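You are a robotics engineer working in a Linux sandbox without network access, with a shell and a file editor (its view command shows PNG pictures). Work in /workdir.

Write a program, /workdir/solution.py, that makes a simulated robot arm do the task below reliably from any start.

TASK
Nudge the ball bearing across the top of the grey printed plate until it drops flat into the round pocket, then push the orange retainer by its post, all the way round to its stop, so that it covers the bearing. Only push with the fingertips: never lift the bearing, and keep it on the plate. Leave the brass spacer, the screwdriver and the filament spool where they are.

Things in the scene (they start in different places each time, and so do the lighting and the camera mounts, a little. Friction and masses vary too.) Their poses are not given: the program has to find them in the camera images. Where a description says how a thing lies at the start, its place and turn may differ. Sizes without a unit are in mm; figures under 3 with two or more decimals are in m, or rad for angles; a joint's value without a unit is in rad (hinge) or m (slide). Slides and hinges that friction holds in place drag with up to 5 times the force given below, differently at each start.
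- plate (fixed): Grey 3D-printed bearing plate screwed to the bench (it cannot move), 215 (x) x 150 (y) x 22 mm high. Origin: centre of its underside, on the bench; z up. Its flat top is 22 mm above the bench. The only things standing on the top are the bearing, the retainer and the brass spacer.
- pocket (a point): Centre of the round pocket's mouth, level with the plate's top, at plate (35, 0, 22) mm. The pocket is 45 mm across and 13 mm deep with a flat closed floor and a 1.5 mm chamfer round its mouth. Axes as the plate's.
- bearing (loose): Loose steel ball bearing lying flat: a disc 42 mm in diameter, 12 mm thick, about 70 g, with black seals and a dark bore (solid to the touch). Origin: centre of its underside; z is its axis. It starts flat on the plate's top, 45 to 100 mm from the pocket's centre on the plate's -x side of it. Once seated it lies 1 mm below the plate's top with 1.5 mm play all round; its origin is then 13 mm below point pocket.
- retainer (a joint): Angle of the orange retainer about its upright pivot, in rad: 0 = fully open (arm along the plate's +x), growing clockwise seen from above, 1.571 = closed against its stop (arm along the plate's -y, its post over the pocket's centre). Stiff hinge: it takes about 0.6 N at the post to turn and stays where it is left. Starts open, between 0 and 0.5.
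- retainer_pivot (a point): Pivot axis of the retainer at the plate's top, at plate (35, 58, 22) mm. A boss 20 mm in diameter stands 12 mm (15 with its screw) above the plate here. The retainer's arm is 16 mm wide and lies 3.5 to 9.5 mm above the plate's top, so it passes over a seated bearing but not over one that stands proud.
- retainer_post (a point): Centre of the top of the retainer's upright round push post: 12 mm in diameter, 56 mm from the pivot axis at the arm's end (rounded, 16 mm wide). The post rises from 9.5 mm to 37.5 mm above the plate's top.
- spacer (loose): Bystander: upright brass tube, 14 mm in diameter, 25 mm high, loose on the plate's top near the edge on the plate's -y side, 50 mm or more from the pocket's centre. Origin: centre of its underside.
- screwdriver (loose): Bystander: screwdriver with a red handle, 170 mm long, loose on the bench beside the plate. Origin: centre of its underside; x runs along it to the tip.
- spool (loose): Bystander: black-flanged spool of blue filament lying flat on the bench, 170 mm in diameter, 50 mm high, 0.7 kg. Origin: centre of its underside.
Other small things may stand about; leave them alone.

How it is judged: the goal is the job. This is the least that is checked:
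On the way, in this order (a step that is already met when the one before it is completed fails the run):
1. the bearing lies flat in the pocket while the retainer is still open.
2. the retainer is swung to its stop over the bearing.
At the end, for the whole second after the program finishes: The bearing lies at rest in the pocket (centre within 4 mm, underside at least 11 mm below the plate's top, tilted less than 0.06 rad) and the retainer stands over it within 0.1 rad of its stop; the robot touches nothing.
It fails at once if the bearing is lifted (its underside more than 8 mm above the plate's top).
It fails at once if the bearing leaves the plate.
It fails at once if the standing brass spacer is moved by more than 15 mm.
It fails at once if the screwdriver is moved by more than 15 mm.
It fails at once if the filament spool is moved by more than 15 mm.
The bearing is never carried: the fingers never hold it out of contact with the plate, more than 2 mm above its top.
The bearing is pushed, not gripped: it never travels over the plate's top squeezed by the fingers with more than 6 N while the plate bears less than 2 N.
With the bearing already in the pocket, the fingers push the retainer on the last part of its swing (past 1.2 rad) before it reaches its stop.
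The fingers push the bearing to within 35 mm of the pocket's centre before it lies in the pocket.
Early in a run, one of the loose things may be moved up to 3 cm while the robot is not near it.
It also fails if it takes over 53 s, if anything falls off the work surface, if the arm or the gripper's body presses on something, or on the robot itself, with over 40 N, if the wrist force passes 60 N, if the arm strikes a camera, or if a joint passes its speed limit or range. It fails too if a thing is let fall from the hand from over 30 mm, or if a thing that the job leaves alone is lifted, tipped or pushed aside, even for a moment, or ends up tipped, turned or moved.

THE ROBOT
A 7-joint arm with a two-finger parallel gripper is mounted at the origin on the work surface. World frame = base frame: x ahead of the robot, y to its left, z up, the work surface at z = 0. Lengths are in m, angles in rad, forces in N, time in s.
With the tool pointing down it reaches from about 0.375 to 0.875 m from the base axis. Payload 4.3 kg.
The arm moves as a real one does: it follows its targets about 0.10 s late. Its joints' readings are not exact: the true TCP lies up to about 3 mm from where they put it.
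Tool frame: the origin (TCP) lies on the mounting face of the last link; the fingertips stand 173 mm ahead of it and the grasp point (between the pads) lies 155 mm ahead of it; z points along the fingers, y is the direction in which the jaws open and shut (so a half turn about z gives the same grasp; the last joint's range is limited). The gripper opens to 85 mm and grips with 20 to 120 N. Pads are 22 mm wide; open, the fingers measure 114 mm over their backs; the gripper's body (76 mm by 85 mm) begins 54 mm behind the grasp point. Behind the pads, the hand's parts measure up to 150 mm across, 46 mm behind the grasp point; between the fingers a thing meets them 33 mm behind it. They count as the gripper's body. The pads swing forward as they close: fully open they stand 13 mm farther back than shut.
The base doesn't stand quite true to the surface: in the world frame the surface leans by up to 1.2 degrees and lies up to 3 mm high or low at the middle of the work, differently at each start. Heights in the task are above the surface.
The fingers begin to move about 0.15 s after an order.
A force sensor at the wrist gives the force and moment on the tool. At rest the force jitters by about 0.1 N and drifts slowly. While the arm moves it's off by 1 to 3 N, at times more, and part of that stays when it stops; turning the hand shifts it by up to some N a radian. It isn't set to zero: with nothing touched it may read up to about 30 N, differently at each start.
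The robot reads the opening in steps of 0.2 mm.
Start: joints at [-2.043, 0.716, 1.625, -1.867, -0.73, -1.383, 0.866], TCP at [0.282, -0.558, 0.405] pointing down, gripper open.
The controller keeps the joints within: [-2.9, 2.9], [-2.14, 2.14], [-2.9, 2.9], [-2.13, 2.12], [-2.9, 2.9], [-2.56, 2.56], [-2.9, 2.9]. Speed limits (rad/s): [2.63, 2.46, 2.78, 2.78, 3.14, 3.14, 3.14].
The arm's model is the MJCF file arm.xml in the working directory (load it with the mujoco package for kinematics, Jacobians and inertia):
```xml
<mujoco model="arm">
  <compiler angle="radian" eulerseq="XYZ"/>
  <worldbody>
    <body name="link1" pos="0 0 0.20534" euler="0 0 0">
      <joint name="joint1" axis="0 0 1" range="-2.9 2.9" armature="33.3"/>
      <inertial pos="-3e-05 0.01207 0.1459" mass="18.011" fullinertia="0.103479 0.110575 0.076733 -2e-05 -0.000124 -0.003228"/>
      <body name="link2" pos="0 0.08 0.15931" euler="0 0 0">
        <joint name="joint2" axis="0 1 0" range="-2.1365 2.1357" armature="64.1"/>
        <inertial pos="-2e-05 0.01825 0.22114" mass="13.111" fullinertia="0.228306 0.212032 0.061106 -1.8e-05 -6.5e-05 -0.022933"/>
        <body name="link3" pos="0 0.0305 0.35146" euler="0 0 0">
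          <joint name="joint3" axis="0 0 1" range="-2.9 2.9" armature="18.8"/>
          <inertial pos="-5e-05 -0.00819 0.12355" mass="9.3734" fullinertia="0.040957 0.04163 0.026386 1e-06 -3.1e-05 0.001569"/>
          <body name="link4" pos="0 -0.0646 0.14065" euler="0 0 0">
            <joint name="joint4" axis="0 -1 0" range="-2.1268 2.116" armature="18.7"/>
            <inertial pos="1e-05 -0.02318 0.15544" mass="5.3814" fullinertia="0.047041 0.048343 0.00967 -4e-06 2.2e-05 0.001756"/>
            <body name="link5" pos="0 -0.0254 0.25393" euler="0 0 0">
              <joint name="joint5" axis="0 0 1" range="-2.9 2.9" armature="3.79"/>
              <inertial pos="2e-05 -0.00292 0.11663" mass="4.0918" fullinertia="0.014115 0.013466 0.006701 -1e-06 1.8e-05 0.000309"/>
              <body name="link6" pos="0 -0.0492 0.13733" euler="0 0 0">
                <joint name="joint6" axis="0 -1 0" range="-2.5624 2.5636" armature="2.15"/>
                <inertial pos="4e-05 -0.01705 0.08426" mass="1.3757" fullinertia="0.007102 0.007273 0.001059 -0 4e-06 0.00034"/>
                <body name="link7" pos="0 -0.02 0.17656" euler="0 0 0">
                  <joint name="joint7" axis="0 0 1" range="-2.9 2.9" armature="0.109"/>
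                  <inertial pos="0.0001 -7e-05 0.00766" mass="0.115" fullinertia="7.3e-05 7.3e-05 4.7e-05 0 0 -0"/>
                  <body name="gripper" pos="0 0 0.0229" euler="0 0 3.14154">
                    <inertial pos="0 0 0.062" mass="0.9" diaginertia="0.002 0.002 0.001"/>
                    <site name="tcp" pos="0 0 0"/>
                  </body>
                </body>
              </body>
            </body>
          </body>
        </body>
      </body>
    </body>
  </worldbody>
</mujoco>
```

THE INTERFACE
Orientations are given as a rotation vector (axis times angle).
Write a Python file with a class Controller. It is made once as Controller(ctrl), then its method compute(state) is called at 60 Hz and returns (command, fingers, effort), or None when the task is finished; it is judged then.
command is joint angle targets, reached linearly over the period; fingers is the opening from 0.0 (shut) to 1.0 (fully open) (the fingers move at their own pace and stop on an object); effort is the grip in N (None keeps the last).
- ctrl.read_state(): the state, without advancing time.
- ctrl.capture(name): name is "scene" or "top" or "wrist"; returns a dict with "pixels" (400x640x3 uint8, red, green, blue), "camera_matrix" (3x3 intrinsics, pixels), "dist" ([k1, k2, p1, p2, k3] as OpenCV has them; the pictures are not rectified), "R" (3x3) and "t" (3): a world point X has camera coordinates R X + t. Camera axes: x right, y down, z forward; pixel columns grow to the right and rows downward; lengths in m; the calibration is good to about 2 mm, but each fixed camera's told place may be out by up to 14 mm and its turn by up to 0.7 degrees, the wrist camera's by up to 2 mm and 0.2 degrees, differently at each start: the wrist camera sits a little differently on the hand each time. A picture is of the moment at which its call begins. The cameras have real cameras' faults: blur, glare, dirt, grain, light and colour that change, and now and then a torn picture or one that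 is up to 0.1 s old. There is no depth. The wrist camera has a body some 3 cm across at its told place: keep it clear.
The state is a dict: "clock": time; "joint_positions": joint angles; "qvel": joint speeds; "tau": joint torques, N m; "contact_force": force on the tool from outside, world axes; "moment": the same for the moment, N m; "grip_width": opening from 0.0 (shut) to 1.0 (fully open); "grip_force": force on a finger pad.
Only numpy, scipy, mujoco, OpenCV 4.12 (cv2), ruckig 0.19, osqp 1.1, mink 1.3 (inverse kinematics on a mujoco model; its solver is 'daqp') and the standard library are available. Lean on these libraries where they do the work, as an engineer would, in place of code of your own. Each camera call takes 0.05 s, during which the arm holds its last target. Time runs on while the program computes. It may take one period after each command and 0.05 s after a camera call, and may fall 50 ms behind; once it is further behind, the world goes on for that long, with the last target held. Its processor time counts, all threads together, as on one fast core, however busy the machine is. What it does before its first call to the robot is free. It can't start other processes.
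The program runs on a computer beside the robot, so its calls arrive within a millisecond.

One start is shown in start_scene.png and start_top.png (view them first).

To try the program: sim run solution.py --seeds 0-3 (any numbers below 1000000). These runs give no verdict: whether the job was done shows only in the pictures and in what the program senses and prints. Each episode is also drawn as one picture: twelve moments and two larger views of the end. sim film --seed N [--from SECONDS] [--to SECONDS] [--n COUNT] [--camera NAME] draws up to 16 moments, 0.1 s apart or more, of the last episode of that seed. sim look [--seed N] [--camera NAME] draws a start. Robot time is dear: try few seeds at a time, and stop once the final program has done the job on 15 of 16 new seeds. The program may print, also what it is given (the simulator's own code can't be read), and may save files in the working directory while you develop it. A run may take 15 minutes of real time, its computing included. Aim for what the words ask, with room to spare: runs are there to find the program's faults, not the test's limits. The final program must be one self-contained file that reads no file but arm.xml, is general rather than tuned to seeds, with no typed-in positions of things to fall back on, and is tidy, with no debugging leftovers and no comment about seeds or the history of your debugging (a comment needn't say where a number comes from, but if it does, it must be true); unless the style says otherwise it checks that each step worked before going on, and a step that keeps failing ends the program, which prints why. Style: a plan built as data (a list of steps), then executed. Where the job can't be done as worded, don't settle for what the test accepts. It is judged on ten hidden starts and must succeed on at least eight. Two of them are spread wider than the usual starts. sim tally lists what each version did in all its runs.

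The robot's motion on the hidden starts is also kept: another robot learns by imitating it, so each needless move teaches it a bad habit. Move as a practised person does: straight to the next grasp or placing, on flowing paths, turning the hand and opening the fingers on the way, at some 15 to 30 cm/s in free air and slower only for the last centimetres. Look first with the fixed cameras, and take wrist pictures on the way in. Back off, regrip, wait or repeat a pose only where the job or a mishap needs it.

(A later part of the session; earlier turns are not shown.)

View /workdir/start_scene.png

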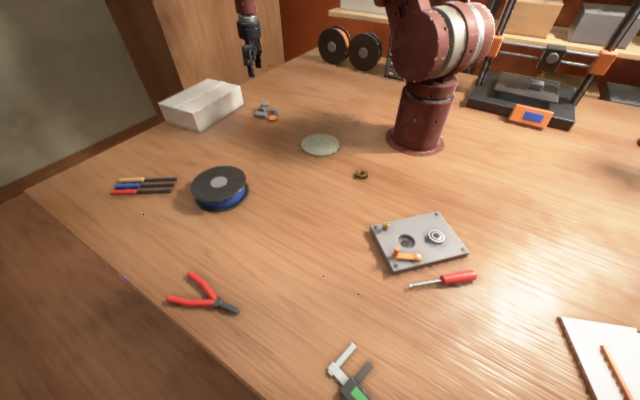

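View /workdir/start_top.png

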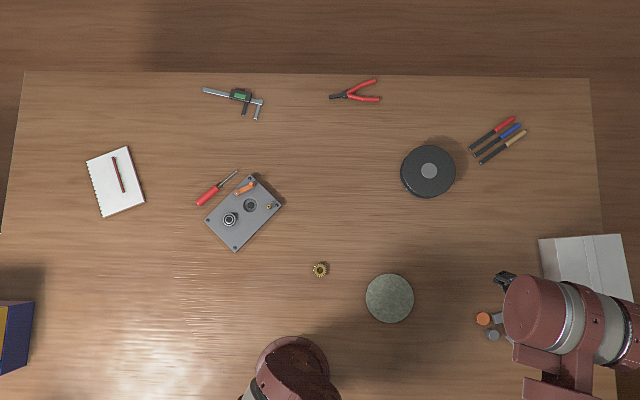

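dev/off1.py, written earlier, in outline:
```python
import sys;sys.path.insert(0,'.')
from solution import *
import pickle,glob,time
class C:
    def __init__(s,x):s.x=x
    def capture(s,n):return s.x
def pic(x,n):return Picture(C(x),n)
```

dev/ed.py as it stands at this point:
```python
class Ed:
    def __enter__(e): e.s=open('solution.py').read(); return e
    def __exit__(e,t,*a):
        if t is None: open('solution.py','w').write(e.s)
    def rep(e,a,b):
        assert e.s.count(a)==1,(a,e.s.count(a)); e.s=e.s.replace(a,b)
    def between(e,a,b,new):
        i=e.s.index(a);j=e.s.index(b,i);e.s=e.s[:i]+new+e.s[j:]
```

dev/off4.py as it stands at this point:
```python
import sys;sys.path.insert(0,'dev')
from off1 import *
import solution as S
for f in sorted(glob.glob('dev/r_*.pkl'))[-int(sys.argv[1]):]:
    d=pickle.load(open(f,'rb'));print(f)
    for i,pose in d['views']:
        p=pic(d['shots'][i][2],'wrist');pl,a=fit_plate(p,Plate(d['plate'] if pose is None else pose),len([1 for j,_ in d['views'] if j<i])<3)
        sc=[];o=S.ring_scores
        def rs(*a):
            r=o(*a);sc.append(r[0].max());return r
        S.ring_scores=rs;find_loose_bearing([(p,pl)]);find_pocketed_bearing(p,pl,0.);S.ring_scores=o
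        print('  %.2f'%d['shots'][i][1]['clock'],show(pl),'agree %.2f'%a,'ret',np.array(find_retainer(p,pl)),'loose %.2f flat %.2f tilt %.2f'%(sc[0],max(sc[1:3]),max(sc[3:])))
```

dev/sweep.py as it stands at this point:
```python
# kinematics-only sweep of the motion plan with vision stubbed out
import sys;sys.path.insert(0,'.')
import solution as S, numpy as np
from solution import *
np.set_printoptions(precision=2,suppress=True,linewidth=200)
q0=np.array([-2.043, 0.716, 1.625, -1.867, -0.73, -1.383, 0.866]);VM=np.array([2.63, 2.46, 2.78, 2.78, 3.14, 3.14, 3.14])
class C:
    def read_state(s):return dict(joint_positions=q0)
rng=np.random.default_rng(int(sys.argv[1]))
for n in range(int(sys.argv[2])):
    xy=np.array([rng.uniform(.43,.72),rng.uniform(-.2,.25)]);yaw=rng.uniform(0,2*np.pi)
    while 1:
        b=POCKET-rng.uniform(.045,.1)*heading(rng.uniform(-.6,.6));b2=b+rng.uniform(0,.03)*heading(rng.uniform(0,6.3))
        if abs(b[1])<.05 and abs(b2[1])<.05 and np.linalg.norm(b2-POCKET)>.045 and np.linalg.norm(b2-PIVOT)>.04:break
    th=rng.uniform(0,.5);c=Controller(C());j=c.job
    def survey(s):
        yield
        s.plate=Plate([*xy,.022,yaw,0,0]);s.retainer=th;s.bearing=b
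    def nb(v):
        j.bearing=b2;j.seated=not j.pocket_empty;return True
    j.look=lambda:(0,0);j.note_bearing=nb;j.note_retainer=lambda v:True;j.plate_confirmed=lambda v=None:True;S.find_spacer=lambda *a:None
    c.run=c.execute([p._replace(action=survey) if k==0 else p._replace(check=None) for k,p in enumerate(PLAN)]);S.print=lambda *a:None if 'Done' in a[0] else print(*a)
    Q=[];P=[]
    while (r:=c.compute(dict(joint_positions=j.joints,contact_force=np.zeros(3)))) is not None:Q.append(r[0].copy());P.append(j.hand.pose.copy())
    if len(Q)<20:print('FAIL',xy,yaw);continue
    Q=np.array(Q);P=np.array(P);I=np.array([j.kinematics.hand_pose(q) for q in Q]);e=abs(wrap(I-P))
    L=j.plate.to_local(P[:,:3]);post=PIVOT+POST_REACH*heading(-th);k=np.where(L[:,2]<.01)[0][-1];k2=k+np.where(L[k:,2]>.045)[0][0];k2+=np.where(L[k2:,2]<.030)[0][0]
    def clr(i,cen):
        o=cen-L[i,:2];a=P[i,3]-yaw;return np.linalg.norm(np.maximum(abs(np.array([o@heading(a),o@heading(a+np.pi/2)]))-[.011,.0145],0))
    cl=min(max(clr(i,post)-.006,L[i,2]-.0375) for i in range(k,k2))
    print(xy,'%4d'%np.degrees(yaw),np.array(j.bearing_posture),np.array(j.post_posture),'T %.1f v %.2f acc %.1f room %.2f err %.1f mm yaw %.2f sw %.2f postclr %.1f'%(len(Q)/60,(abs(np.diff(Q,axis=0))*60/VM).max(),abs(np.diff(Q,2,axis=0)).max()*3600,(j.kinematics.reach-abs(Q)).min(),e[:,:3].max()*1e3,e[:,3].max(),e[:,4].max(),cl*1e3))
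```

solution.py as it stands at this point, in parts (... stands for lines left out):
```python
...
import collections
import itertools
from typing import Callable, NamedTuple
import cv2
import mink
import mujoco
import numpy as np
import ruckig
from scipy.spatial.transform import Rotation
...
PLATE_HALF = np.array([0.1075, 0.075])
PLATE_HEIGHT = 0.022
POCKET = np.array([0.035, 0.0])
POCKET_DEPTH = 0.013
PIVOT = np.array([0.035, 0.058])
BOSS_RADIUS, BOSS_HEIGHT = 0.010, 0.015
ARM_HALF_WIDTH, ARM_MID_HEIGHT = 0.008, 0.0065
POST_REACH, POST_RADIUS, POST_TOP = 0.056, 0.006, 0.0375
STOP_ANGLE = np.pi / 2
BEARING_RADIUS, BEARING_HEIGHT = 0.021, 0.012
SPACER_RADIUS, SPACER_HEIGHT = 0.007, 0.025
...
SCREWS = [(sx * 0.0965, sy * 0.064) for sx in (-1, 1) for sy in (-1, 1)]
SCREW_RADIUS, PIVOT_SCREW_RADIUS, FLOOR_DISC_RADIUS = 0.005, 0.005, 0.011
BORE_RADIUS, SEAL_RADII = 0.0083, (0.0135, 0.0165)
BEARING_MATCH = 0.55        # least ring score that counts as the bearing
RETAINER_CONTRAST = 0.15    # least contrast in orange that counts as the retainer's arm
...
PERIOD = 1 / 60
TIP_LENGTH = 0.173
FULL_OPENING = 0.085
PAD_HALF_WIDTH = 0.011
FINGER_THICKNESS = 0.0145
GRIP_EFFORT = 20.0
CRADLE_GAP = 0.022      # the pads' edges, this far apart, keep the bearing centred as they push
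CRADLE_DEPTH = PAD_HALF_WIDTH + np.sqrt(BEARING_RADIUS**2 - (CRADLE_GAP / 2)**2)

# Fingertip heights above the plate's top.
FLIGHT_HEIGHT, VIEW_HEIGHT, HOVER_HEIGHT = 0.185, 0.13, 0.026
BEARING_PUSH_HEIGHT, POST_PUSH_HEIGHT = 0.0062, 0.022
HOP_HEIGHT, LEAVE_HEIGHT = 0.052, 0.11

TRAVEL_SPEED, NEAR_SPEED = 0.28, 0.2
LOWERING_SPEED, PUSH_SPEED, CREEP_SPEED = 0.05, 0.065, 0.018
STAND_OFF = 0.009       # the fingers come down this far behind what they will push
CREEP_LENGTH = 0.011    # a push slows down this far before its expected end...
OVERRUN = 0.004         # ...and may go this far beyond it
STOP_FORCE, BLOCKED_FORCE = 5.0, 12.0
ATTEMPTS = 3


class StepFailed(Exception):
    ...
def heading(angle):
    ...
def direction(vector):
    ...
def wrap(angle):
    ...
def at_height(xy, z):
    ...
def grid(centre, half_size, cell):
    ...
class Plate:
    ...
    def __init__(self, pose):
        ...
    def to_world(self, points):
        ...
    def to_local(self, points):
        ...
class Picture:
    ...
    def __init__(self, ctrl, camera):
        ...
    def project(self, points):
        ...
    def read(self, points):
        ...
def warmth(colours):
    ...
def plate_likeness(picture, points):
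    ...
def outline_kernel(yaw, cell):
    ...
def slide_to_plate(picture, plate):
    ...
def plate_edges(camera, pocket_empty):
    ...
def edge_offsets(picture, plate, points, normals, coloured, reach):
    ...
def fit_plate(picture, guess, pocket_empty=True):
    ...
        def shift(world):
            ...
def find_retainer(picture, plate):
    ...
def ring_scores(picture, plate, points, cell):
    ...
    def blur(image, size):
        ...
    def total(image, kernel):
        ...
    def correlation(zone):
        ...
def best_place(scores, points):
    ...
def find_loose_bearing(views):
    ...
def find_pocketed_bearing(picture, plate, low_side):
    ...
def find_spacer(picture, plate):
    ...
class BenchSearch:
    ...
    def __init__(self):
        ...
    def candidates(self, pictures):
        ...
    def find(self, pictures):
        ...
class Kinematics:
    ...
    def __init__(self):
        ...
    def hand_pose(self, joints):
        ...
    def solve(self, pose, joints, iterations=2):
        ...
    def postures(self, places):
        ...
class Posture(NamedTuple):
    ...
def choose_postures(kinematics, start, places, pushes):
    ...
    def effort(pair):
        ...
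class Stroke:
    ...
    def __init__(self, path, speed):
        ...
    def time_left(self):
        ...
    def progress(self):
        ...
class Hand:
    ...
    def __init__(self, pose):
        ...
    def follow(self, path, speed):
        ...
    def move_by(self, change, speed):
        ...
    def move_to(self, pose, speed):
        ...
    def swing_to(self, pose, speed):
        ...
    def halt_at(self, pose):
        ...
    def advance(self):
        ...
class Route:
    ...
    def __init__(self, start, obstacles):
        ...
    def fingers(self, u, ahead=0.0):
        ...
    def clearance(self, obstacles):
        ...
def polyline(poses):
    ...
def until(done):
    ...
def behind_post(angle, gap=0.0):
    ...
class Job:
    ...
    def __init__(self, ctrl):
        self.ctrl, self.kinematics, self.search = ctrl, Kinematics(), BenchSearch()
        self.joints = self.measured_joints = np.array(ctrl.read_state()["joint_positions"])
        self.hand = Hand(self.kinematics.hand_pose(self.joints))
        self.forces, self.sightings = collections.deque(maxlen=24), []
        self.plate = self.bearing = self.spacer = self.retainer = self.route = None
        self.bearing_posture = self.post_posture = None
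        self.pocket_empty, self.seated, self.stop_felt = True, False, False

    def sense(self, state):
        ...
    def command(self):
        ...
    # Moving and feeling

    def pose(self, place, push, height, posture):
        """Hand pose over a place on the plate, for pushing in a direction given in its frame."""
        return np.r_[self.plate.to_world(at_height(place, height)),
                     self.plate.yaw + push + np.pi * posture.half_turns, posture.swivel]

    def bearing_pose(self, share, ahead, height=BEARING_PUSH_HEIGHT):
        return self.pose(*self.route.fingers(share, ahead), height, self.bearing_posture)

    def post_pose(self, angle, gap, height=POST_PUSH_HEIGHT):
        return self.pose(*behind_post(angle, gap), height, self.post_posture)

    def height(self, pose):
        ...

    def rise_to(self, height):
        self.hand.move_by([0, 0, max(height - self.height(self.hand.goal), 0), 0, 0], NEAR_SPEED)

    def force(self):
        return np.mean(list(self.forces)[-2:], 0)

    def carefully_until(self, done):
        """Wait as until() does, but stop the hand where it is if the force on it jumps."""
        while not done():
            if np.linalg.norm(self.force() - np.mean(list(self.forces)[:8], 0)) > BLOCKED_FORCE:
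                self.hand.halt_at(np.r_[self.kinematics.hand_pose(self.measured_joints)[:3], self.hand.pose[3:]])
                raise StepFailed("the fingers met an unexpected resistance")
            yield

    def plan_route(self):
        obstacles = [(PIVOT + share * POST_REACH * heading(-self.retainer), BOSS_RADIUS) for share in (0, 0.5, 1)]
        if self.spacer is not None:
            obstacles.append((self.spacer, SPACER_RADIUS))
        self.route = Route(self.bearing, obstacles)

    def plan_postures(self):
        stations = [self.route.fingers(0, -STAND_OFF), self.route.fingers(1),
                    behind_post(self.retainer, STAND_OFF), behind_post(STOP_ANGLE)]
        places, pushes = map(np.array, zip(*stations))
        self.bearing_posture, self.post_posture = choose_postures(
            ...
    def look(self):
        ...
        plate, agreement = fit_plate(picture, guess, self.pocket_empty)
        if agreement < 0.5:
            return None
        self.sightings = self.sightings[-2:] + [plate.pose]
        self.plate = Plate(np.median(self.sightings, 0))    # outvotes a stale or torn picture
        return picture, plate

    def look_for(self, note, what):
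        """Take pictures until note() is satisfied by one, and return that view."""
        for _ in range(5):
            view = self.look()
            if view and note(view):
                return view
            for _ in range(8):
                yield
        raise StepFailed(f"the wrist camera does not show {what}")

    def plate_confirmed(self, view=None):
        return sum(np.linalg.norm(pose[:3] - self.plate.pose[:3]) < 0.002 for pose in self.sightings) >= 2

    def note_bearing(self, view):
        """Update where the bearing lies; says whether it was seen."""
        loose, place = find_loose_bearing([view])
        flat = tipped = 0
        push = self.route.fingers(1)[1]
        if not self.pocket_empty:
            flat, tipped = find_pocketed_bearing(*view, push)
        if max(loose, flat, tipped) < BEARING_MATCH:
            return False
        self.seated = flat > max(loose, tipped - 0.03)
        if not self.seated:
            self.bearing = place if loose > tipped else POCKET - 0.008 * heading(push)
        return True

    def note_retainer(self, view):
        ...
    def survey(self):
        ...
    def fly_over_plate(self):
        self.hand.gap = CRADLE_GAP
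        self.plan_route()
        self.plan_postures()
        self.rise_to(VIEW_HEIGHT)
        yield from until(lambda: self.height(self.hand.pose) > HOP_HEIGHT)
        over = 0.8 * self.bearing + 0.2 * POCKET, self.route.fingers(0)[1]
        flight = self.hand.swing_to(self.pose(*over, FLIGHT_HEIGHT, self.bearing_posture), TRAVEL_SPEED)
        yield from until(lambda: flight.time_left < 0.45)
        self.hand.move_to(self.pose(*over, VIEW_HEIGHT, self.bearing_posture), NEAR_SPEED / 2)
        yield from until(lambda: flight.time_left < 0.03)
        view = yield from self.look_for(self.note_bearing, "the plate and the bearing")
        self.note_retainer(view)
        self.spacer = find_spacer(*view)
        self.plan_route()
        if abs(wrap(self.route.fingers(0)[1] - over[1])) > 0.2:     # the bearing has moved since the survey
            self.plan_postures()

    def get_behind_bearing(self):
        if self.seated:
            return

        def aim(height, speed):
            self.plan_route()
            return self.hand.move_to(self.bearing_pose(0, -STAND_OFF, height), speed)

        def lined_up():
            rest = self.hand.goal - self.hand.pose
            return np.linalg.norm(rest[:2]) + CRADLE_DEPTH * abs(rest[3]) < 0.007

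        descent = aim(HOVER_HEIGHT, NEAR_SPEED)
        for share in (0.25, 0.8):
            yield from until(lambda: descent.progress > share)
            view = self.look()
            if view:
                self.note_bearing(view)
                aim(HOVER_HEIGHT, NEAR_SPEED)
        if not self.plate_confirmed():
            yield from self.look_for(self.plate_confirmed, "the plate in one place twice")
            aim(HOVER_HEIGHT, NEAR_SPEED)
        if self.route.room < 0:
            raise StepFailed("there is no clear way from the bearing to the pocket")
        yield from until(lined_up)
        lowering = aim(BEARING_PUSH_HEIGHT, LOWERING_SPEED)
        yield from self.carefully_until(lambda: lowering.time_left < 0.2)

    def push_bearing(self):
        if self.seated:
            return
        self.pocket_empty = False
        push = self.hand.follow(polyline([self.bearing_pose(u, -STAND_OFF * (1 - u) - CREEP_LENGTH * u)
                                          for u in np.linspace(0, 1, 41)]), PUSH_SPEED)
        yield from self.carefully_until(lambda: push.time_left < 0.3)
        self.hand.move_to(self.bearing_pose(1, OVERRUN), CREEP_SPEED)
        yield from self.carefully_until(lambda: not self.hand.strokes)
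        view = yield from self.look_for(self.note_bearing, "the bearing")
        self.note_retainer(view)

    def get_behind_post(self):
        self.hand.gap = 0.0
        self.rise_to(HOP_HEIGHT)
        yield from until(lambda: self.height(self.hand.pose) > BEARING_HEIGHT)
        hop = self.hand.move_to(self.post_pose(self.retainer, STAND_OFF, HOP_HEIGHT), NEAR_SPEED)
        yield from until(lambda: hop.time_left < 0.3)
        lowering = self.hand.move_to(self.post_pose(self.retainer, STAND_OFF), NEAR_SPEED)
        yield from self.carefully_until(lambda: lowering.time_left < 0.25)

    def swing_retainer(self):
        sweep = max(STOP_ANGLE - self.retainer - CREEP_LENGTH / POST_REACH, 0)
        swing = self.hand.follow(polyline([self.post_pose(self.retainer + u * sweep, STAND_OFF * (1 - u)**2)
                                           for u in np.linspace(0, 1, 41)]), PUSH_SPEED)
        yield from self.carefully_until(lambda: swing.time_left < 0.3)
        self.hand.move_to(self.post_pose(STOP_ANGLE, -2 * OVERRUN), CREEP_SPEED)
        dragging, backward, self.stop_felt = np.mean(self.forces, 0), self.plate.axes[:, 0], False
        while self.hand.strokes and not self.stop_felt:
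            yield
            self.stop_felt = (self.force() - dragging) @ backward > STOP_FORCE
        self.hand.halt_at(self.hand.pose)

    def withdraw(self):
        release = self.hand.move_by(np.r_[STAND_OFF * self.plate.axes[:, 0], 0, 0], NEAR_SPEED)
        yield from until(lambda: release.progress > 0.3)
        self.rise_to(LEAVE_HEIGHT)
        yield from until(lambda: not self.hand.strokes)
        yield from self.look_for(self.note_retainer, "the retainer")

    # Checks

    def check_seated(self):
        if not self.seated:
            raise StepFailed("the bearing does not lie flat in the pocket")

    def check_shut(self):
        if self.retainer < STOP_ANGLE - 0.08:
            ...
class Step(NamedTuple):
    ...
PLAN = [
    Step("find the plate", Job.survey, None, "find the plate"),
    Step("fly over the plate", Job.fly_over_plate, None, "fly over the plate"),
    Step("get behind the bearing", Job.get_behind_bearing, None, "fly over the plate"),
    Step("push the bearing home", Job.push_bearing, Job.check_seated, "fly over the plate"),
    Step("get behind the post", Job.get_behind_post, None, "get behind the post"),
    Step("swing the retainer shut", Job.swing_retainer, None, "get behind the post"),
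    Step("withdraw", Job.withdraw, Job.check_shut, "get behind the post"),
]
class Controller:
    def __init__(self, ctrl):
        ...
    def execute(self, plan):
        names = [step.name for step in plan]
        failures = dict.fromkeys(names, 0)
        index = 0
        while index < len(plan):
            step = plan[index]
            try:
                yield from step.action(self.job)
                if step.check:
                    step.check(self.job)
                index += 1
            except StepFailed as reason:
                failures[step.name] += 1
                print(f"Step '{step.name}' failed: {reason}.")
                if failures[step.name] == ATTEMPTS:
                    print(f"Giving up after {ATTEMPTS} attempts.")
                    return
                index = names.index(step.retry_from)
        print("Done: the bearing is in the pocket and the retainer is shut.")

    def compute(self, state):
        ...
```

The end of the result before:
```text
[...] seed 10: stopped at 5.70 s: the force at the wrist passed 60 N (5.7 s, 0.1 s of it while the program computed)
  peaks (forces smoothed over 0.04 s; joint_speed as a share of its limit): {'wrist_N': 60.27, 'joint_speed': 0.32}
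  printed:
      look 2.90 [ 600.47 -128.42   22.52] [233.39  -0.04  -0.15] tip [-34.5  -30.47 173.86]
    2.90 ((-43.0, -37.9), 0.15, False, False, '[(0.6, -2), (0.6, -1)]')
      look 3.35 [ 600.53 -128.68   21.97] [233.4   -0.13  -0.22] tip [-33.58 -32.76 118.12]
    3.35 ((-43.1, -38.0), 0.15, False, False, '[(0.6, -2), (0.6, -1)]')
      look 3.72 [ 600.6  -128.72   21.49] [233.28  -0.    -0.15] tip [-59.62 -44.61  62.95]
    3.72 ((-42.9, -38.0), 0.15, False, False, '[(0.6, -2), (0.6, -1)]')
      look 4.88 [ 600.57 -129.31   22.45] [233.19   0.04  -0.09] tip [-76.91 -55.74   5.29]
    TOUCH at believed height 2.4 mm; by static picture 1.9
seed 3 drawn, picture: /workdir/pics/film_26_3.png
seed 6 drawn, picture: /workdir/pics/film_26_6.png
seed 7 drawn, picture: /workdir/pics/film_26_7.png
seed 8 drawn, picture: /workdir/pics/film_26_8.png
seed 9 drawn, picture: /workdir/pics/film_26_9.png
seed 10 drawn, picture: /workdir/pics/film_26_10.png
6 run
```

```bash
cd /workdir; cat > dev/sag.py <<'E'
import sys;sys.path.insert(0,'dev')
from off1 import *
K=Kinematics();im=np.full((600,1400,3),255,'u1');rng=np.random.default_rng(1)
for y in range(0,600,50):cv2.line(im,(0,y),(1400,y),(0,0,0) if y==400 else (220,)*3)
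for f in sorted(glob.glob('dev/r_*.pkl'))[int(sys.argv[1]):int(sys.argv[2]) or None]:
    d=pickle.load(open(f,'rb'));pl=Plate(d['plate']);L=d['log']
    H=pl.to_local(np.array([K.hand_pose(s['joint_positions'])[:3] for s,_,_ in L]));C=pl.to_local(np.array([p[:3] for _,p,_ in L]))
    k=np.where(C[:,2]<.012)[0][0];z0=C[k+40,2];c=rng.integers(0,220,3).tolist()
    sl=np.s_[k-10:k+130];x=np.arange(140)*10
    cv2.polylines(im,[np.c_[x,400-(H[sl,2]-z0)*5e4].astype('i4')],False,c,2);cv2.polylines(im,[np.c_[x,400-(C[sl,2]-z0)*5e4].astype('i4')],False,c,1)
    print('sag %.1f'%((H[sl,2]-z0).min()*1e3),'zs',np.array([v[2] for _,v in d['views'] if v is not None])*1e3)
cv2.imwrite('dev/sag.png',im)
E
python3 dev/sag.py 2 6; sim film --seed 9 --from 10.4 --to 11.5 --n 12 --camera wrist; sim film --seed 6 --from 10.3 --to 11.4 --n 12 --camera wrist
```

View /workdir/dev/sag.png

```text
sag -1.9 zs [21.98 21.86 21.29 24.78 24.23]
sag -1.6 zs [23.42 23.   22.84 22.01 23.31]
sag -2.7 zs [22.86 22.52 22.55 23.24 25.25]
sag -2.2 zs [25.69 25.66 26.39 25.16 24.91]
picture: /workdir/pics/part_1_9.png
picture: /workdir/pics/part_2_6.png
```

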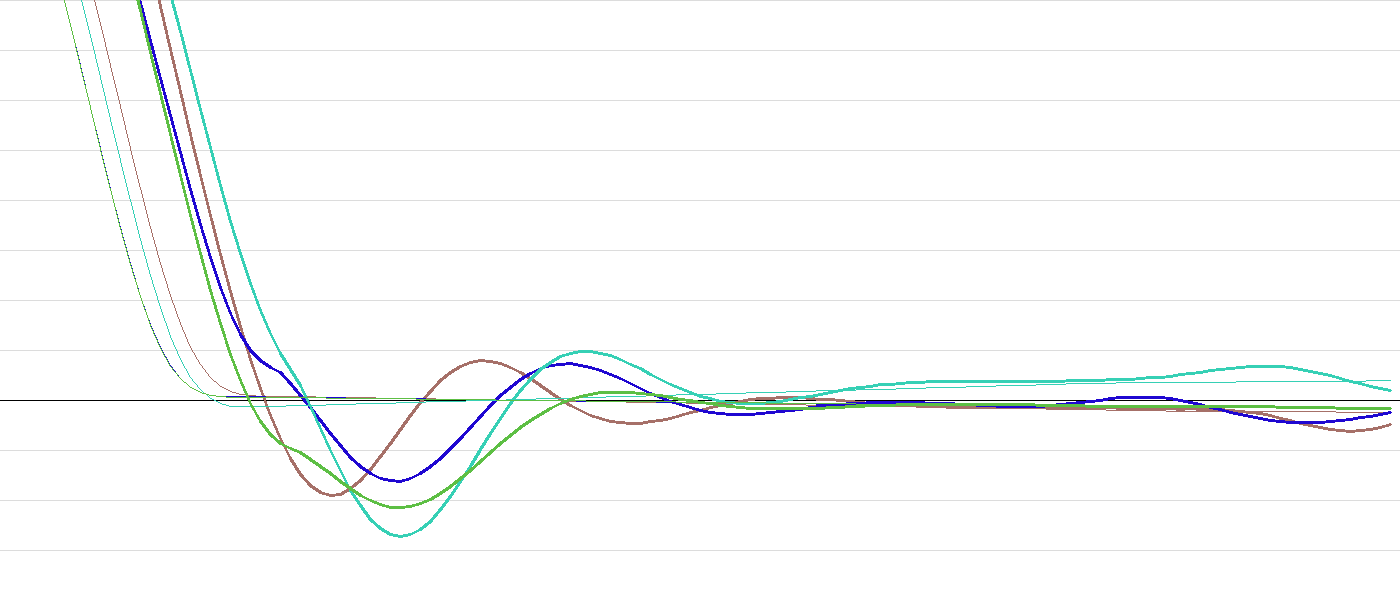

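View /workdir/pics/part_1_9.png

View /workdir/pics/part_2_6.png

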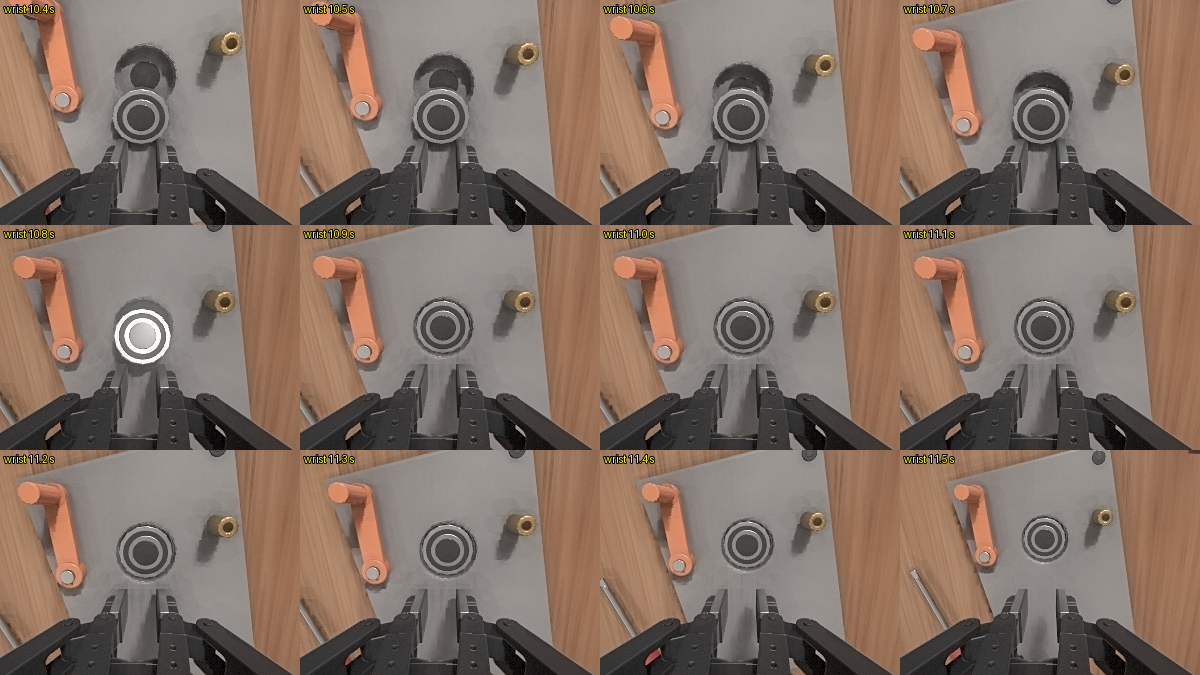

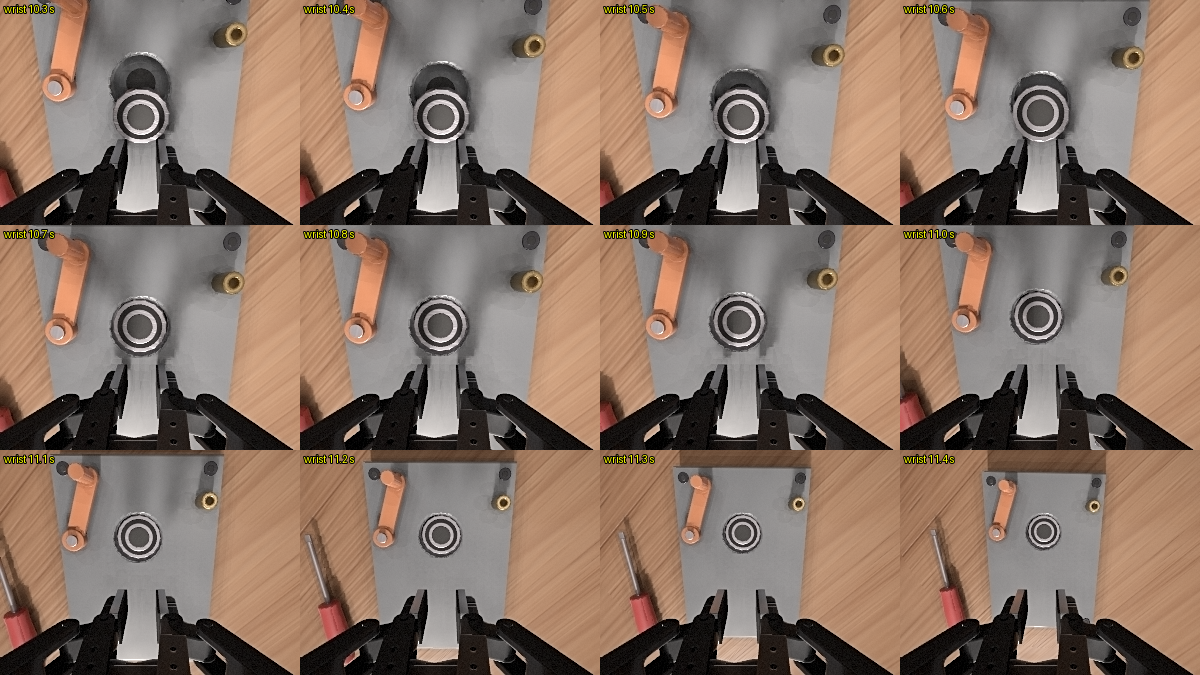

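```bash
cd /workdir; python3 - <<'E'
import sys;sys.path.insert(0,'dev')
from ed import Ed
with Ed() as e:
  e.between("BEARING_PUSH_HEIGHT, POST","HOP_HEIGHT, LEAVE","BEARING_PUSH_HEIGHT, POST_PUSH_HEIGHT = 0.007, 0.022\n")
  e.rep("HOP_HEIGHT, LEAVE_HEIGHT = 0.052, 0.11\n","HOP_HEIGHT, LEAVE_HEIGHT = 0.054, 0.11\nSAG = 0.002             # the arm dips by this much as a descent turns into a push\n")
  e.between("STAND_OFF = 0.009","ATTEMPTS",'''STAND_OFF = 0.013       # the fingers come down this far behind what they will push
BEARING_CREEP = (-0.012, 0.001)     # the slow last part of each push, from its expected end
POST_CREEP = (-0.011, 0.008)
STOP_FORCE, BLOCKED_FORCE = 5.0, 10.0
''')
  e.rep("        self.pocket_empty, self.seated","        self.push_height = BEARING_PUSH_HEIGHT\n        self.pocket_empty, self.seated")
  e.rep("def bearing_pose(self, share, ahead, height=BEARING_PUSH_HEIGHT)","def bearing_pose(self, share, ahead, height)")
  e.between("    def carefully_until","    def plan_route",'''    def carefully_until(self, done):
        """Wait as until() does, but flinch away from any jump in the force on the hand."""
        while not done():
            jump = self.forces[-1] - np.mean(list(self.forces)[:8], 0)
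            if np.linalg.norm(jump) > BLOCKED_FORCE:
                away = jump / np.linalg.norm(jump)
                clear = self.kinematics.hand_pose(self.measured_joints)[:3] + 0.003 * away
                self.hand.halt_at(np.r_[clear, self.hand.pose[3:]])
                if away[2] > 0.5 and self.height(clear) < BEARING_HEIGHT:   # they touched the plate
                    self.push_height += 0.003
                raise StepFailed("the fingers met an unexpected resistance")
            yield

''')
  e.between("    def look_for","    def note_bearing",'''    def look_for(self, note, complaint):
        """Take pictures until note() is satisfied by one, and return that view."""
        for _ in range(4):
            view = self.look()
            if view and note(view):
                return view
            for _ in range(8):
                yield
        raise StepFailed(complaint)

    def agrees(self, pose):
        return np.linalg.norm(pose[:3] - self.plate.pose[:3]) < 0.002

    def plate_confirmed(self):
        return sum(map(self.agrees, self.sightings)) >= 2

''')
  e.rep('self.note_bearing, "the plate and the bearing")','self.note_bearing, "the wrist camera does not show the bearing")')
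  e.between("        descent = aim(HOVER","    def push_bearing",'''        descent = aim(HOVER_HEIGHT, NEAR_SPEED)
        for share in (0.25, 0.85):
            yield from until(lambda: descent.progress > share)
            view = self.look()
            if view and self.agrees(view[1].pose):
                self.note_bearing(view)
            aim(HOVER_HEIGHT, NEAR_SPEED)
        if not self.plate_confirmed():
            yield from self.look_for(lambda view: self.plate_confirmed() and self.note_bearing(view),
                                     "the wrist pictures disagree about the plate")
            aim(HOVER_HEIGHT, NEAR_SPEED)
        if self.route.room < 0:
            raise StepFailed("there is no clear way from the bearing to the pocket")
        yield from until(lined_up)
        lowering = aim(self.push_height + SAG, LOWERING_SPEED)
        yield from self.carefully_until(lambda: lowering.time_left < 0.2)

''')
  e.between("    def push_bearing","    # Checks",'''    def push_bearing(self):
        if self.seated:
            return
        self.pocket_empty = False
        shares = np.linspace(0, 1, 41)
        aheads = np.interp(shares, [0, 1], [-STAND_OFF, BEARING_CREEP[0]])
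        heights = self.push_height + np.interp(shares * np.linalg.norm(POCKET - self.bearing), [0.013, 0.03], [SAG, 0])
        push = self.hand.follow(polyline(list(map(self.bearing_pose, shares, aheads, heights))), PUSH_SPEED)
        yield from self.carefully_until(lambda: push.time_left < 0.3)
        self.hand.move_to(self.bearing_pose(1, BEARING_CREEP[1], self.push_height), CREEP_SPEED)
        yield from self.carefully_until(lambda: not self.hand.strokes)

    def get_behind_post(self):
        self.hand.gap, self.stop_felt = 0.0, False
        self.rise_to(HOP_HEIGHT)
        yield from until(lambda: self.height(self.hand.pose) > BEARING_HEIGHT)
        hop = self.hand.move_to(self.post_pose(self.retainer, STAND_OFF, HOP_HEIGHT), NEAR_SPEED)
        yield from until(lambda: hop.time_left < 0.3)
        lowering = self.hand.move_to(self.post_pose(self.retainer, STAND_OFF), NEAR_SPEED)
        yield from self.carefully_until(lambda: lowering.time_left < 0.25)

    def swing_retainer(self):
        shares = np.linspace(0, 1, 41)
        angles = self.retainer + shares * max(STOP_ANGLE + POST_CREEP[0] / POST_REACH - self.retainer, 0)
        gaps = STAND_OFF * (1 - shares)**3 + np.maximum(angles - STOP_ANGLE - POST_CREEP[0] / POST_REACH, 0) * POST_REACH
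        swing = self.hand.follow(polyline(list(map(self.post_pose, angles, gaps))), PUSH_SPEED)
        yield from self.carefully_until(lambda: swing.time_left < 0.3)
        self.hand.move_to(self.post_pose(STOP_ANGLE, -POST_CREEP[1]), CREEP_SPEED)
        dragging, backward = np.mean(self.forces, 0), self.plate.axes[:, 0]
        while self.hand.strokes and not self.stop_felt:
            yield
            self.stop_felt = (self.force() - dragging) @ backward > STOP_FORCE
        self.hand.halt_at(self.hand.pose)

    def withdraw(self):
        forward = heading(self.hand.pose[3] - np.pi * self.post_posture.half_turns)
        release = self.hand.move_by(np.r_[-0.008 * forward, 0, 0, 0], NEAR_SPEED)
        yield from until(lambda: release.progress > 0.3)
        self.rise_to(LEAVE_HEIGHT)
        yield from until(lambda: not self.hand.strokes)

''')
  e.rep('''        angles = self.retainer + shares * max(STOP_ANGLE + POST_CREEP[0] / POST_REACH - self.retainer, 0)
        gaps = STAND_OFF * (1 - shares)**3 + np.maximum(angles - STOP_ANGLE - POST_CREEP[0] / POST_REACH, 0) * POST_REACH
''','''        to_go = STOP_ANGLE + POST_CREEP[0] / POST_REACH - self.retainer
        angles = self.retainer + shares * max(to_go, 0)
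        gaps = np.maximum(STAND_OFF * (1 - shares)**3, -to_go * POST_REACH)
''')
  e.between("    # Checks","class Controller",'''    # Checks

    def check_survey(self):
        if self.plate is None:
            raise StepFailed("the fixed cameras do not show the plate")
        yield from ()

    def check_seated(self):
        try:
            view = yield from self.look_for(lambda view: self.note_bearing(view) and self.seated,
                                            "the bearing is not seen lying flat in the pocket")
        except StepFailed:
            self.push_height = max(self.push_height - 0.0015, BEARING_PUSH_HEIGHT - 0.0015)  # they may have missed it
            raise
        self.note_retainer(view)

    def check_shut(self):
        yield from self.look_for(lambda view: self.note_retainer(view) and self.retainer > STOP_ANGLE - 0.09,
                                 "the retainer is not seen at its stop")
        if not self.stop_felt:
            raise StepFailed("the retainer's stop was not felt")


class Step(NamedTuple):
    """Its action and its check are generators that raise StepFailed if something is amiss."""
    name: str
    action: Callable
    on_failure: str             # the step to go on from
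    check: Callable | None = None


PLAN = [
    Step("find the plate", Job.survey, on_failure="find the plate"),
    Step("fly over the plate", Job.fly_over_plate, on_failure="fly over the plate"),
    Step("get behind the bearing", Job.get_behind_bearing, on_failure="fly over the plate"),
    Step("push the bearing home", Job.push_bearing, check=Job.check_seated, on_failure="fly over the plate"),
    Step("get behind the post", Job.get_behind_post, on_failure="withdraw"),
    Step("swing the retainer shut", Job.swing_retainer, on_failure="withdraw"),
    Step("withdraw", Job.withdraw, check=Job.check_shut, on_failure="get behind the post"),
]


''')
  e.between("    def check_survey","    def check_seated","")
  e.rep("                    step.check(self.job)","                    yield from step.check(self.job)")
  e.rep("step.retry_from","step.on_failure")
E
sed -i 's/j.plate_confirmed=lambda v=None:True/j.plate_confirmed=lambda:True;j.agrees=lambda p:True/; s/j.look=lambda:(0,0)/j.look=lambda:(0,j.plate)/' dev/sweep.py
python3 dev/sweep.py 1 30 |  sort -t'c' -k3 -n -r | head -5;  cat solution.py dev/tail.py > dev/rec.py; sim run dev/rec.py --seeds 10-15 | cut -c1-150| grep -v "^    0.00"; python3 dev/sag.py -6 0; python3 dev/off4.py 6 | cut -c1-130
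```

```text
[0.45 0.02]   76 [-0.9  0. ] [-0.9  0. ] T 10.9 v 0.75 acc 12.0 room 0.18 err 0.0 mm yaw 0.00 sw 0.00 postclr 12.6
[ 0.48 -0.02]   83 [-0.6  0. ] [-0.6  0. ] T 11.9 v 0.71 acc 11.7 room 0.19 err 0.0 mm yaw 0.00 sw 0.00 postclr 12.6
[ 0.44 -0.12]  242 [-0.6 -2. ] [-0.6 -1. ] T 10.9 v 0.69 acc 10.9 room 0.22 err 0.0 mm yaw 0.00 sw 0.00 postclr 12.8
[ 0.59 -0.19]  271 [ 0.6 -2. ] [ 0.6 -1. ] T 11.1 v 0.71 acc 10.7 room 0.22 err 0.0 mm yaw 0.00 sw 0.00 postclr 12.7
[ 0.54 -0.2 ]   94 [-0.3  0. ] [-0.3  0. ] T 10.9 v 0.69 acc 10.7 room 0.21 err 0.0 mm yaw 0.00 sw 0.00 postclr 12.7
seed 10: ran (12.47 s, 0.1 s of it while the program computed)
  peaks (forces smoothed over 0.04 s; joint_speed as a share of its limit): {'wrist_N': 26.8, 'joint_speed': 0.61}
  printed:
    0.02 ((-42.6, -38.5), 0.12, False, False, '[(0.6, -2), (0.6, -1)]')
      look 2.90 [ 600.47 -128.42   22.52] [233.39  -0.04  -0.15] tip [-34.5  -30.47 173.86]
    2.90 ((-43.0, -37.9), 0.15, False, False, '[(0.6, -2), (0.6, -1)]')
      look 3.35 [ 600.57 -128.62   21.88] [233.38  -0.15  -0.21] tip [-33.83 -32.96 118.33]
    3.35 ((-43.1, -38.0), 0.15, False, False, '[(0.6, -2), (0.6, -1)]')
      look 3.77 [ 600.76 -128.59   21.58] [233.26   0.04  -0.19] tip [-65.3  -48.66  54.63]
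    3.77 ((-42.4, -38.1), 0.15, False, False, '[(0.6, -2), (0.6, -1)]')
      look 6.38 [ 601.63 -129.17   22.83] [232.83   0.25   0.18] tip [  9.56 -13.09   7.03]
    6.38 ((-42.4, -38.1), 0.11, True, False, '[(0.6, -2), (0.6, -1)]')
    10.00 ((-42.4, -38.1), 0.11, True, True, '[(0.6, -2), (0.6, -1)]')
      look 11.12 [ 603.58 -128.33   24.16] [233.13   0.06  -0.  ] tip [ 58.65   5.08 110.75]
    Done: the bearing is in the pocket and the retainer is shut.
    11.12 ((-42.4, -38.1), 1.56, True, True, '[(0.6, -2), (0.6, -1)]')
seed 11: ran (13.17 s, 0.06 s of it while the program computed)
  peaks (forces smoothed over 0.04 s; joint_speed as a share of its limit): {'wrist_N': 14.6, 'joint_speed': 0.77}
  printed:
    0.02 ((-71.3, 21.6), 0.49, False, False, '[(-1.2, -2), (-1.2, -1)]')
      look 3.61 [511.8   24.45  20.62] [189.8    0.01   0.05] tip [-44.82  22.23 174.91]
    3.61 ((-70.8, 21.6), 0.51, False, False, '[(-1.2, -2), (-1.2, -1)]')
      look 4.08 [512.02  24.56  19.1 ] [189.86   0.08   0.1 ] tip [-47.92  22.25 118.6 ]
    4.08 ((-70.8, 22.2), 0.51, False, False, '[(-1.2, -2), (-1.2, -1)]')
      look 4.51 [512.25  23.89  19.52] [189.78   0.12   0.01] tip [-91.17  28.48  55.01]
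    4.51 ((-70.9, 21.6), 0.51, False, False, '[(-1.2, -2), (-1.2, -1)]')
      look 7.53 [513.08  23.98  16.84] [189.68   0.22   0.04] tip [7.55 5.27 7.44]
    7.53 ((-70.9, 21.6), 0.49, True, False, '[(-1.2, -2), (-1.2, -1)]')
    10.71 ((-70.9, 21.6), 0.49, True, True, '[(-1.2, -2), (-1.2, -1)]')
      look 11.82 [513.99  24.48  19.35] [189.6    0.16  -0.02] tip [ 58.87   3.77 111.04]
    Done: the bearing is in the pocket and the retainer is shut.
    11.82 ((-70.9, 21.6), 1.58, True, True, '[(-1.2, -2), (-1.2, -1)]')
seed 12: ran (13.42 s, 0.07 s of it while the program computed)
  peaks (forces smoothed over 0.04 s; joint_speed as a share of its limit): {'wrist_N': 17.34, 'joint_speed': 0.73}
  printed:
    0.02 ((-37.2, 18.8), 0.34, False, False, '[(-0.6, -2), (-0.6, -1)]')
      look 4.08 [447.21 238.63  20.82] [244.05  -0.04   0.11] tip [-33.31  22.46 174.75]
    4.08 ((-37.2, 18.0), 0.36, False, False, '[(-0.6, -2), (-0.6, -1)]')
      look 4.53 [447.08 238.6   20.56] [244.03  -0.12   0.19] tip [-37.11  23.03 120.27]
      look 4.92 [447.22 238.77  20.16] [243.99  -0.15   0.15] tip [-62.05  25.32  55.54]
      look 7.38 [447.8  239.52  20.87] [243.93   0.     0.05] tip [7.92 7.   7.07]
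    7.38 ((-37.2, 18.0), 0.33, True, False, '[(-0.6, -2), (-0.6, -1)]')
    10.96 ((-37.2, 18.0), 0.33, True, True, '[(-0.6, -2), (-0.6, -1)]')
      look 12.07 [448.65 240.8   21.29] [244.02   0.08  -0.01] tip [ 56.58   3.82 110.8 ]
    Done: the bearing is in the pocket and the retainer is shut.
    12.07 ((-37.2, 18.0), 1.55, True, True, '[(-0.6, -2), (-0.6, -1)]')
seed 13: ran (14.41 s, 0.07 s of it while the program computed)
  peaks (forces smoothed over 0.04 s; joint_speed as a share of its limit): {'wrist_N': 21.96, 'joint_speed': 0.69}
  printed:
    0.02 ((-67.5, 33.6), 0.09, False, False, '[(0.3, -2), (0.3, -1)]')
      look 4.31 [611.94 218.92  25.07] [273.47   0.13   0.02] tip [-56.09  37.26 171.45]
    4.31 ((-66.7, 33.0), 0.11, False, False, '[(0.3, -2), (0.3, -1)]')
      look 4.74 [611.81 218.59  26.19] [273.53  -0.07   0.04] tip [-57.1   38.37 119.29]
    4.74 ((-66.7, 33.5), 0.11, False, False, '[(0.3, -2), (0.3, -1)]')
      look 5.16 [611.73 218.65  25.94] [273.47   0.    -0.06] tip [-91.7   42.24  52.65]
    5.16 ((-66.9, 33.6), 0.11, False, False, '[(0.3, -2), (0.3, -1)]')
      look 8.12 [611.87 218.92  24.19] [273.88   0.21   0.11] tip [8.51 8.6  6.88]
    8.12 ((-66.9, 33.6), 0.12, True, False, '[(0.3, -2), (0.3, -1)]')
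    11.94 ((-66.9, 33.6), 0.12, True, True, '[(0.3, -2), (0.3, -1)]')
      look 13.06 [612.12 220.    26.31] [273.7    0.22  -0.03] tip [ 57.08   4.41 112.29]
    Done: the bearing is in the pocket and the retainer is shut.
    13.06 ((-66.9, 33.6), 1.56, True, True, '[(0.3, -2), (0.3, -1)]')
seed 14: ran (12.63 s, 0.12 s of it while the program computed)
  peaks (forces smoothed over 0.04 s; joint_speed as a share of its limit): {'wrist_N': 17.48, 'joint_speed': 0.51}
  printed:
    0.02 ((-36.6, -13.8), 0.23, False, False, '[(0.3, 0), (0.0, 0)]')
      look 3.02 [ 628.12 -154.2    24.79] [129.06   0.1   -0.02] tip [-16.74 -23.06 171.69]
    3.02 ((-36.8, -13.2), 0.24, False, False, '[(0.3, 0), (0.0, 0)]')
      look 3.47 [ 628.31 -154.08   24.91] [128.98   0.3    0.1 ] tip [-22.46 -20.02 116.96]
    3.47 ((-36.7, -13.2), 0.24, False, False, '[(0.3, 0), (0.0, 0)]')
      look 3.88 [ 629.28 -153.79   24.22] [128.9    0.07  -0.01] tip [-59.62 -19.68  53.84]
    3.88 ((-37.0, -13.2), 0.24, False, False, '[(0.3, 0), (0.0, 0)]')
      look 6.35 [ 628.76 -154.34   23.21] [128.91   0.07  -0.09] tip [ 7.63 -4.57  7.43]
    6.35 ((-37.0, -13.2), 0.23, True, False, '[(0.3, 0), (0.0, 0)]')
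    10.17 ((-37.0, -13.2), 0.23, True, True, '[(0.3, 0), (0.0, 0)]')
      look 11.28 [ 626.29 -152.42   23.91] [129.1   -0.02   0.03] tip [ 58.22   3.55 111.81]
    Done: the bearing is in the pocket and the retainer is shut.
    11.28 ((-37.0, -13.2), 1.53, True, True, '[(0.3, 0), (0.0, 0)]')
seed 15: ran (13.05 s)
  peaks (forces smoothed over 0.04 s; joint_speed as a share of its limit): {'wrist_N': 14.76, 'joint_speed': 0.75}
  printed:
    0.02 ((-25.9, 0.0), 0.17, False, False, '[(-1.2, -2), (-1.2, -1)]')
      look 3.85 [644.41 161.68  25.32] [195.51   0.25   0.04] tip [-18.41  -5.72 168.86]
    3.85 ((-25.2, 0.8), 0.18, False, False, '[(-1.2, -2), (-1.2, -1)]')
      look 4.28 [643.03 161.41  25.2 ] [195.45   0.37   0.09] tip [-22.25  -4.85 117.82]
    4.28 ((-26.4, 0.9), 0.18, False, False, '[(-1.2, -2), (-1.2, -1)]')
      look 4.70 [643.6  161.64  24.99] [195.43   0.23   0.03] tip [-55.85  -0.11  53.29]
    4.70 ((-26.0, 1.2), 0.18, False, False, '[(-1.2, -2), (-1.2, -1)]')
      look 6.93 [643.57 161.38  24.21] [195.54   0.27  -0.09] tip [6.72 0.71 7.33]
    6.93 ((-26.0, 1.2), 0.15, True, False, '[(-1.2, -2), (-1.2, -1)]')
    10.58 ((-26.0, 1.2), 0.15, True, True, '[(-1.2, -2), (-1.2, -1)]')
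      look 11.70 [645.55 161.35  25.  ] [195.28   0.13  -0.02] tip [ 56.28   3.53 111.9 ]
    Done: the bearing is in the pocket and the retainer is shut.
    11.70 ((-26.0, 1.2), 1.57, True, True, '[(-1.2, -2), (-1.2, -1)]')
seed 10 drawn, picture: /workdir/pics/film_32_10.png
seed 11 drawn, picture: /workdir/pics/film_32_11.png
seed 12 drawn, picture: /workdir/pics/film_32_12.png
seed 13 drawn, picture: /workdir/pics/film_32_13.png
seed 14 drawn, picture: /workdir/pics/film_32_14.png
seed 15 drawn, picture: /workdir/pics/film_32_15.png
6 run
sag -0.4 zs [22.52 21.88 21.58 22.83 24.16]
sag -0.2 zs [20.62 19.1  19.52 16.84 19.35]
sag -0.2 zs [20.82 20.56 20.16 20.87 21.29]
sag -1.3 zs [25.07 26.19 25.94 24.19 26.31]
sag -1.7 zs [24.79 24.91 24.22 23.21 23.91]
sag -0.8 zs [25.32 25.2  24.99 24.21 25.  ]
dev/r_1799218200604.pkl
  2.90 [ 600.49 -128.39   22.47] [233.39  -0.03  -0.14] agree 0.92 ret [0.15 0.83] loose 0.86 flat 0.16 tilt 0.26
  3.35 [ 600.57 -128.63   21.89] [233.37  -0.13  -0.2 ] agree 0.92 ret [0.17 0.  ] loose 0.88 flat 0.18 tilt 0.28
  3.77 [ 600.8  -128.54   21.66] [233.3    0.02  -0.16] agree 0.94 ret [-0.15  0.  ] loose 0.86 flat 0.35 tilt 0.25
  6.38 [ 601.64 -129.17   22.84] [232.83   0.25   0.18] agree 0.85 ret [0.11 0.68] loose 0.40 flat 0.90 tilt 0.64
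  11.12 [ 603.57 -128.31   24.12] [233.15   0.06  -0.01] agree 0.80 ret [1.56 0.78] loose 0.47 flat 0.54 tilt 0.50
dev/r_1799218203998.pkl
  3.61 [511.78  24.45  20.67] [189.79   0.03   0.05] agree 0.88 ret [0.51 0.75] loose 0.88 flat 0.22 tilt 0.25
  4.08 [512.03  24.56  19.1 ] [189.86   0.06   0.1 ] agree 0.92 ret [0.5  0.78] loose 0.86 flat 0.22 tilt 0.23
  4.51 [512.22  23.87  19.54] [189.75   0.12  -0.01] agree 0.87 ret [1.77 0.  ] loose 0.91 flat 0.00 tilt 0.00
  7.53 [513.06  23.95  16.82] [189.66   0.25   0.04] agree 0.66 ret [0.49 0.83] loose 0.72 flat 0.86 tilt 0.83
  11.82 [514.01  24.49  19.4 ] [189.58   0.17  -0.02] agree 0.83 ret [1.58 0.73] loose 0.56 flat 0.61 tilt 0.59
dev/r_1799218204458.pkl
  4.08 [447.24 238.66  20.8 ] [244.06  -0.03   0.12] agree 0.94 ret [0.33 0.95] loose 0.92 flat 0.15 tilt 0.25
  4.53 [447.1  238.61  20.6 ] [244.03  -0.13   0.18] agree 0.95 ret [0.33 0.9 ] loose 0.93 flat 0.18 tilt 0.28
  4.92 [447.19 238.78  20.18] [244.02  -0.14   0.17] agree 0.89 ret [0.42 0.  ] loose 0.94 flat 0.21 tilt 0.22
  7.38 [447.78 239.54  20.83] [243.95  -0.03   0.06] agree 0.71 ret [0.33 0.85] loose 0.33 flat 0.92 tilt 0.65
  12.07 [448.67 240.79  21.31] [244.03   0.09  -0.02] agree 0.85 ret [1.55 0.71] loose 0.50 flat 0.54 tilt 0.51
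dev/r_1799218207725.pkl
  4.31 [611.93 218.89  25.18] [273.45   0.12   0.02] agree 0.94 ret [0.11 0.87] loose 0.83 flat 0.28 tilt 0.26
  4.74 [611.82 218.63  26.13] [273.52  -0.06   0.04] agree 1.00 ret [0.14 0.89] loose 0.85 flat 0.24 tilt 0.24
  5.16 [611.74 218.69  25.9 ] [273.51   0.    -0.04] agree 0.89 ret [-0.15  0.  ] loose 0.90 flat 0.00 tilt -0.00
  8.12 [611.86 218.93  24.2 ] [273.86   0.21   0.11] agree 0.69 ret [0.12 0.65] loose 0.52 flat 0.92 tilt 0.77
  13.06 [612.12 220.02  26.17] [273.67   0.21  -0.03] agree 0.88 ret [1.56 0.54] loose 0.47 flat 0.51 tilt 0.46
dev/r_1799218239671.pkl
  3.02 [ 628.1  -154.19   24.63] [129.03   0.08  -0.05] agree 0.94 ret [0.24 0.81] loose 0.88 flat 0.24 tilt 0.28
  3.47 [ 628.29 -154.08   24.96] [128.96   0.32   0.12] agree 0.88 ret [0.24 0.85] loose 0.88 flat 0.28 tilt 0.25
  3.88 [ 629.28 -153.79   24.19] [128.9    0.06  -0.01] agree 0.84 ret [1.04 0.  ] loose 0.91 flat 0.26 tilt 0.22
  6.35 [ 628.76 -154.35   23.24] [128.92   0.08  -0.07] agree 0.69 ret [0.23 0.82] loose 0.47 flat 0.92 tilt 0.78
  11.28 [ 626.3  -152.42   23.93] [129.11  -0.01   0.02] agree 0.98 ret [1.53 0.71] loose 0.46 flat 0.55 tilt 0.46
dev/r_1799218240504.pkl
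  3.85 [644.42 161.69  25.26] [195.53   0.23   0.03] agree 0.90 ret [0.18 0.8 ] loose 0.91 flat 0.22 tilt 0.24
  4.28 [643.04 161.42  25.15] [195.47   0.33   0.1 ] agree 0.88 ret [0.15 0.78] loose 0.93 flat 0.24 tilt 0.25
  4.70 [643.59 161.62  24.95] [195.43   0.23   0.02] agree 0.90 ret [0.49 0.  ] loose 0.91 flat 0.21 tilt 0.26
  6.93 [643.56 161.39  24.22] [195.56   0.28  -0.09] agree 0.68 ret [0.15 0.78] loose 0.46 flat 0.92 tilt 0.73
  11.70 [645.52 161.37  25.  ] [195.29   0.12  -0.01] agree 0.88 ret [1.55 0.6 ] loose 0.51 flat 0.60 tilt 0.58
```

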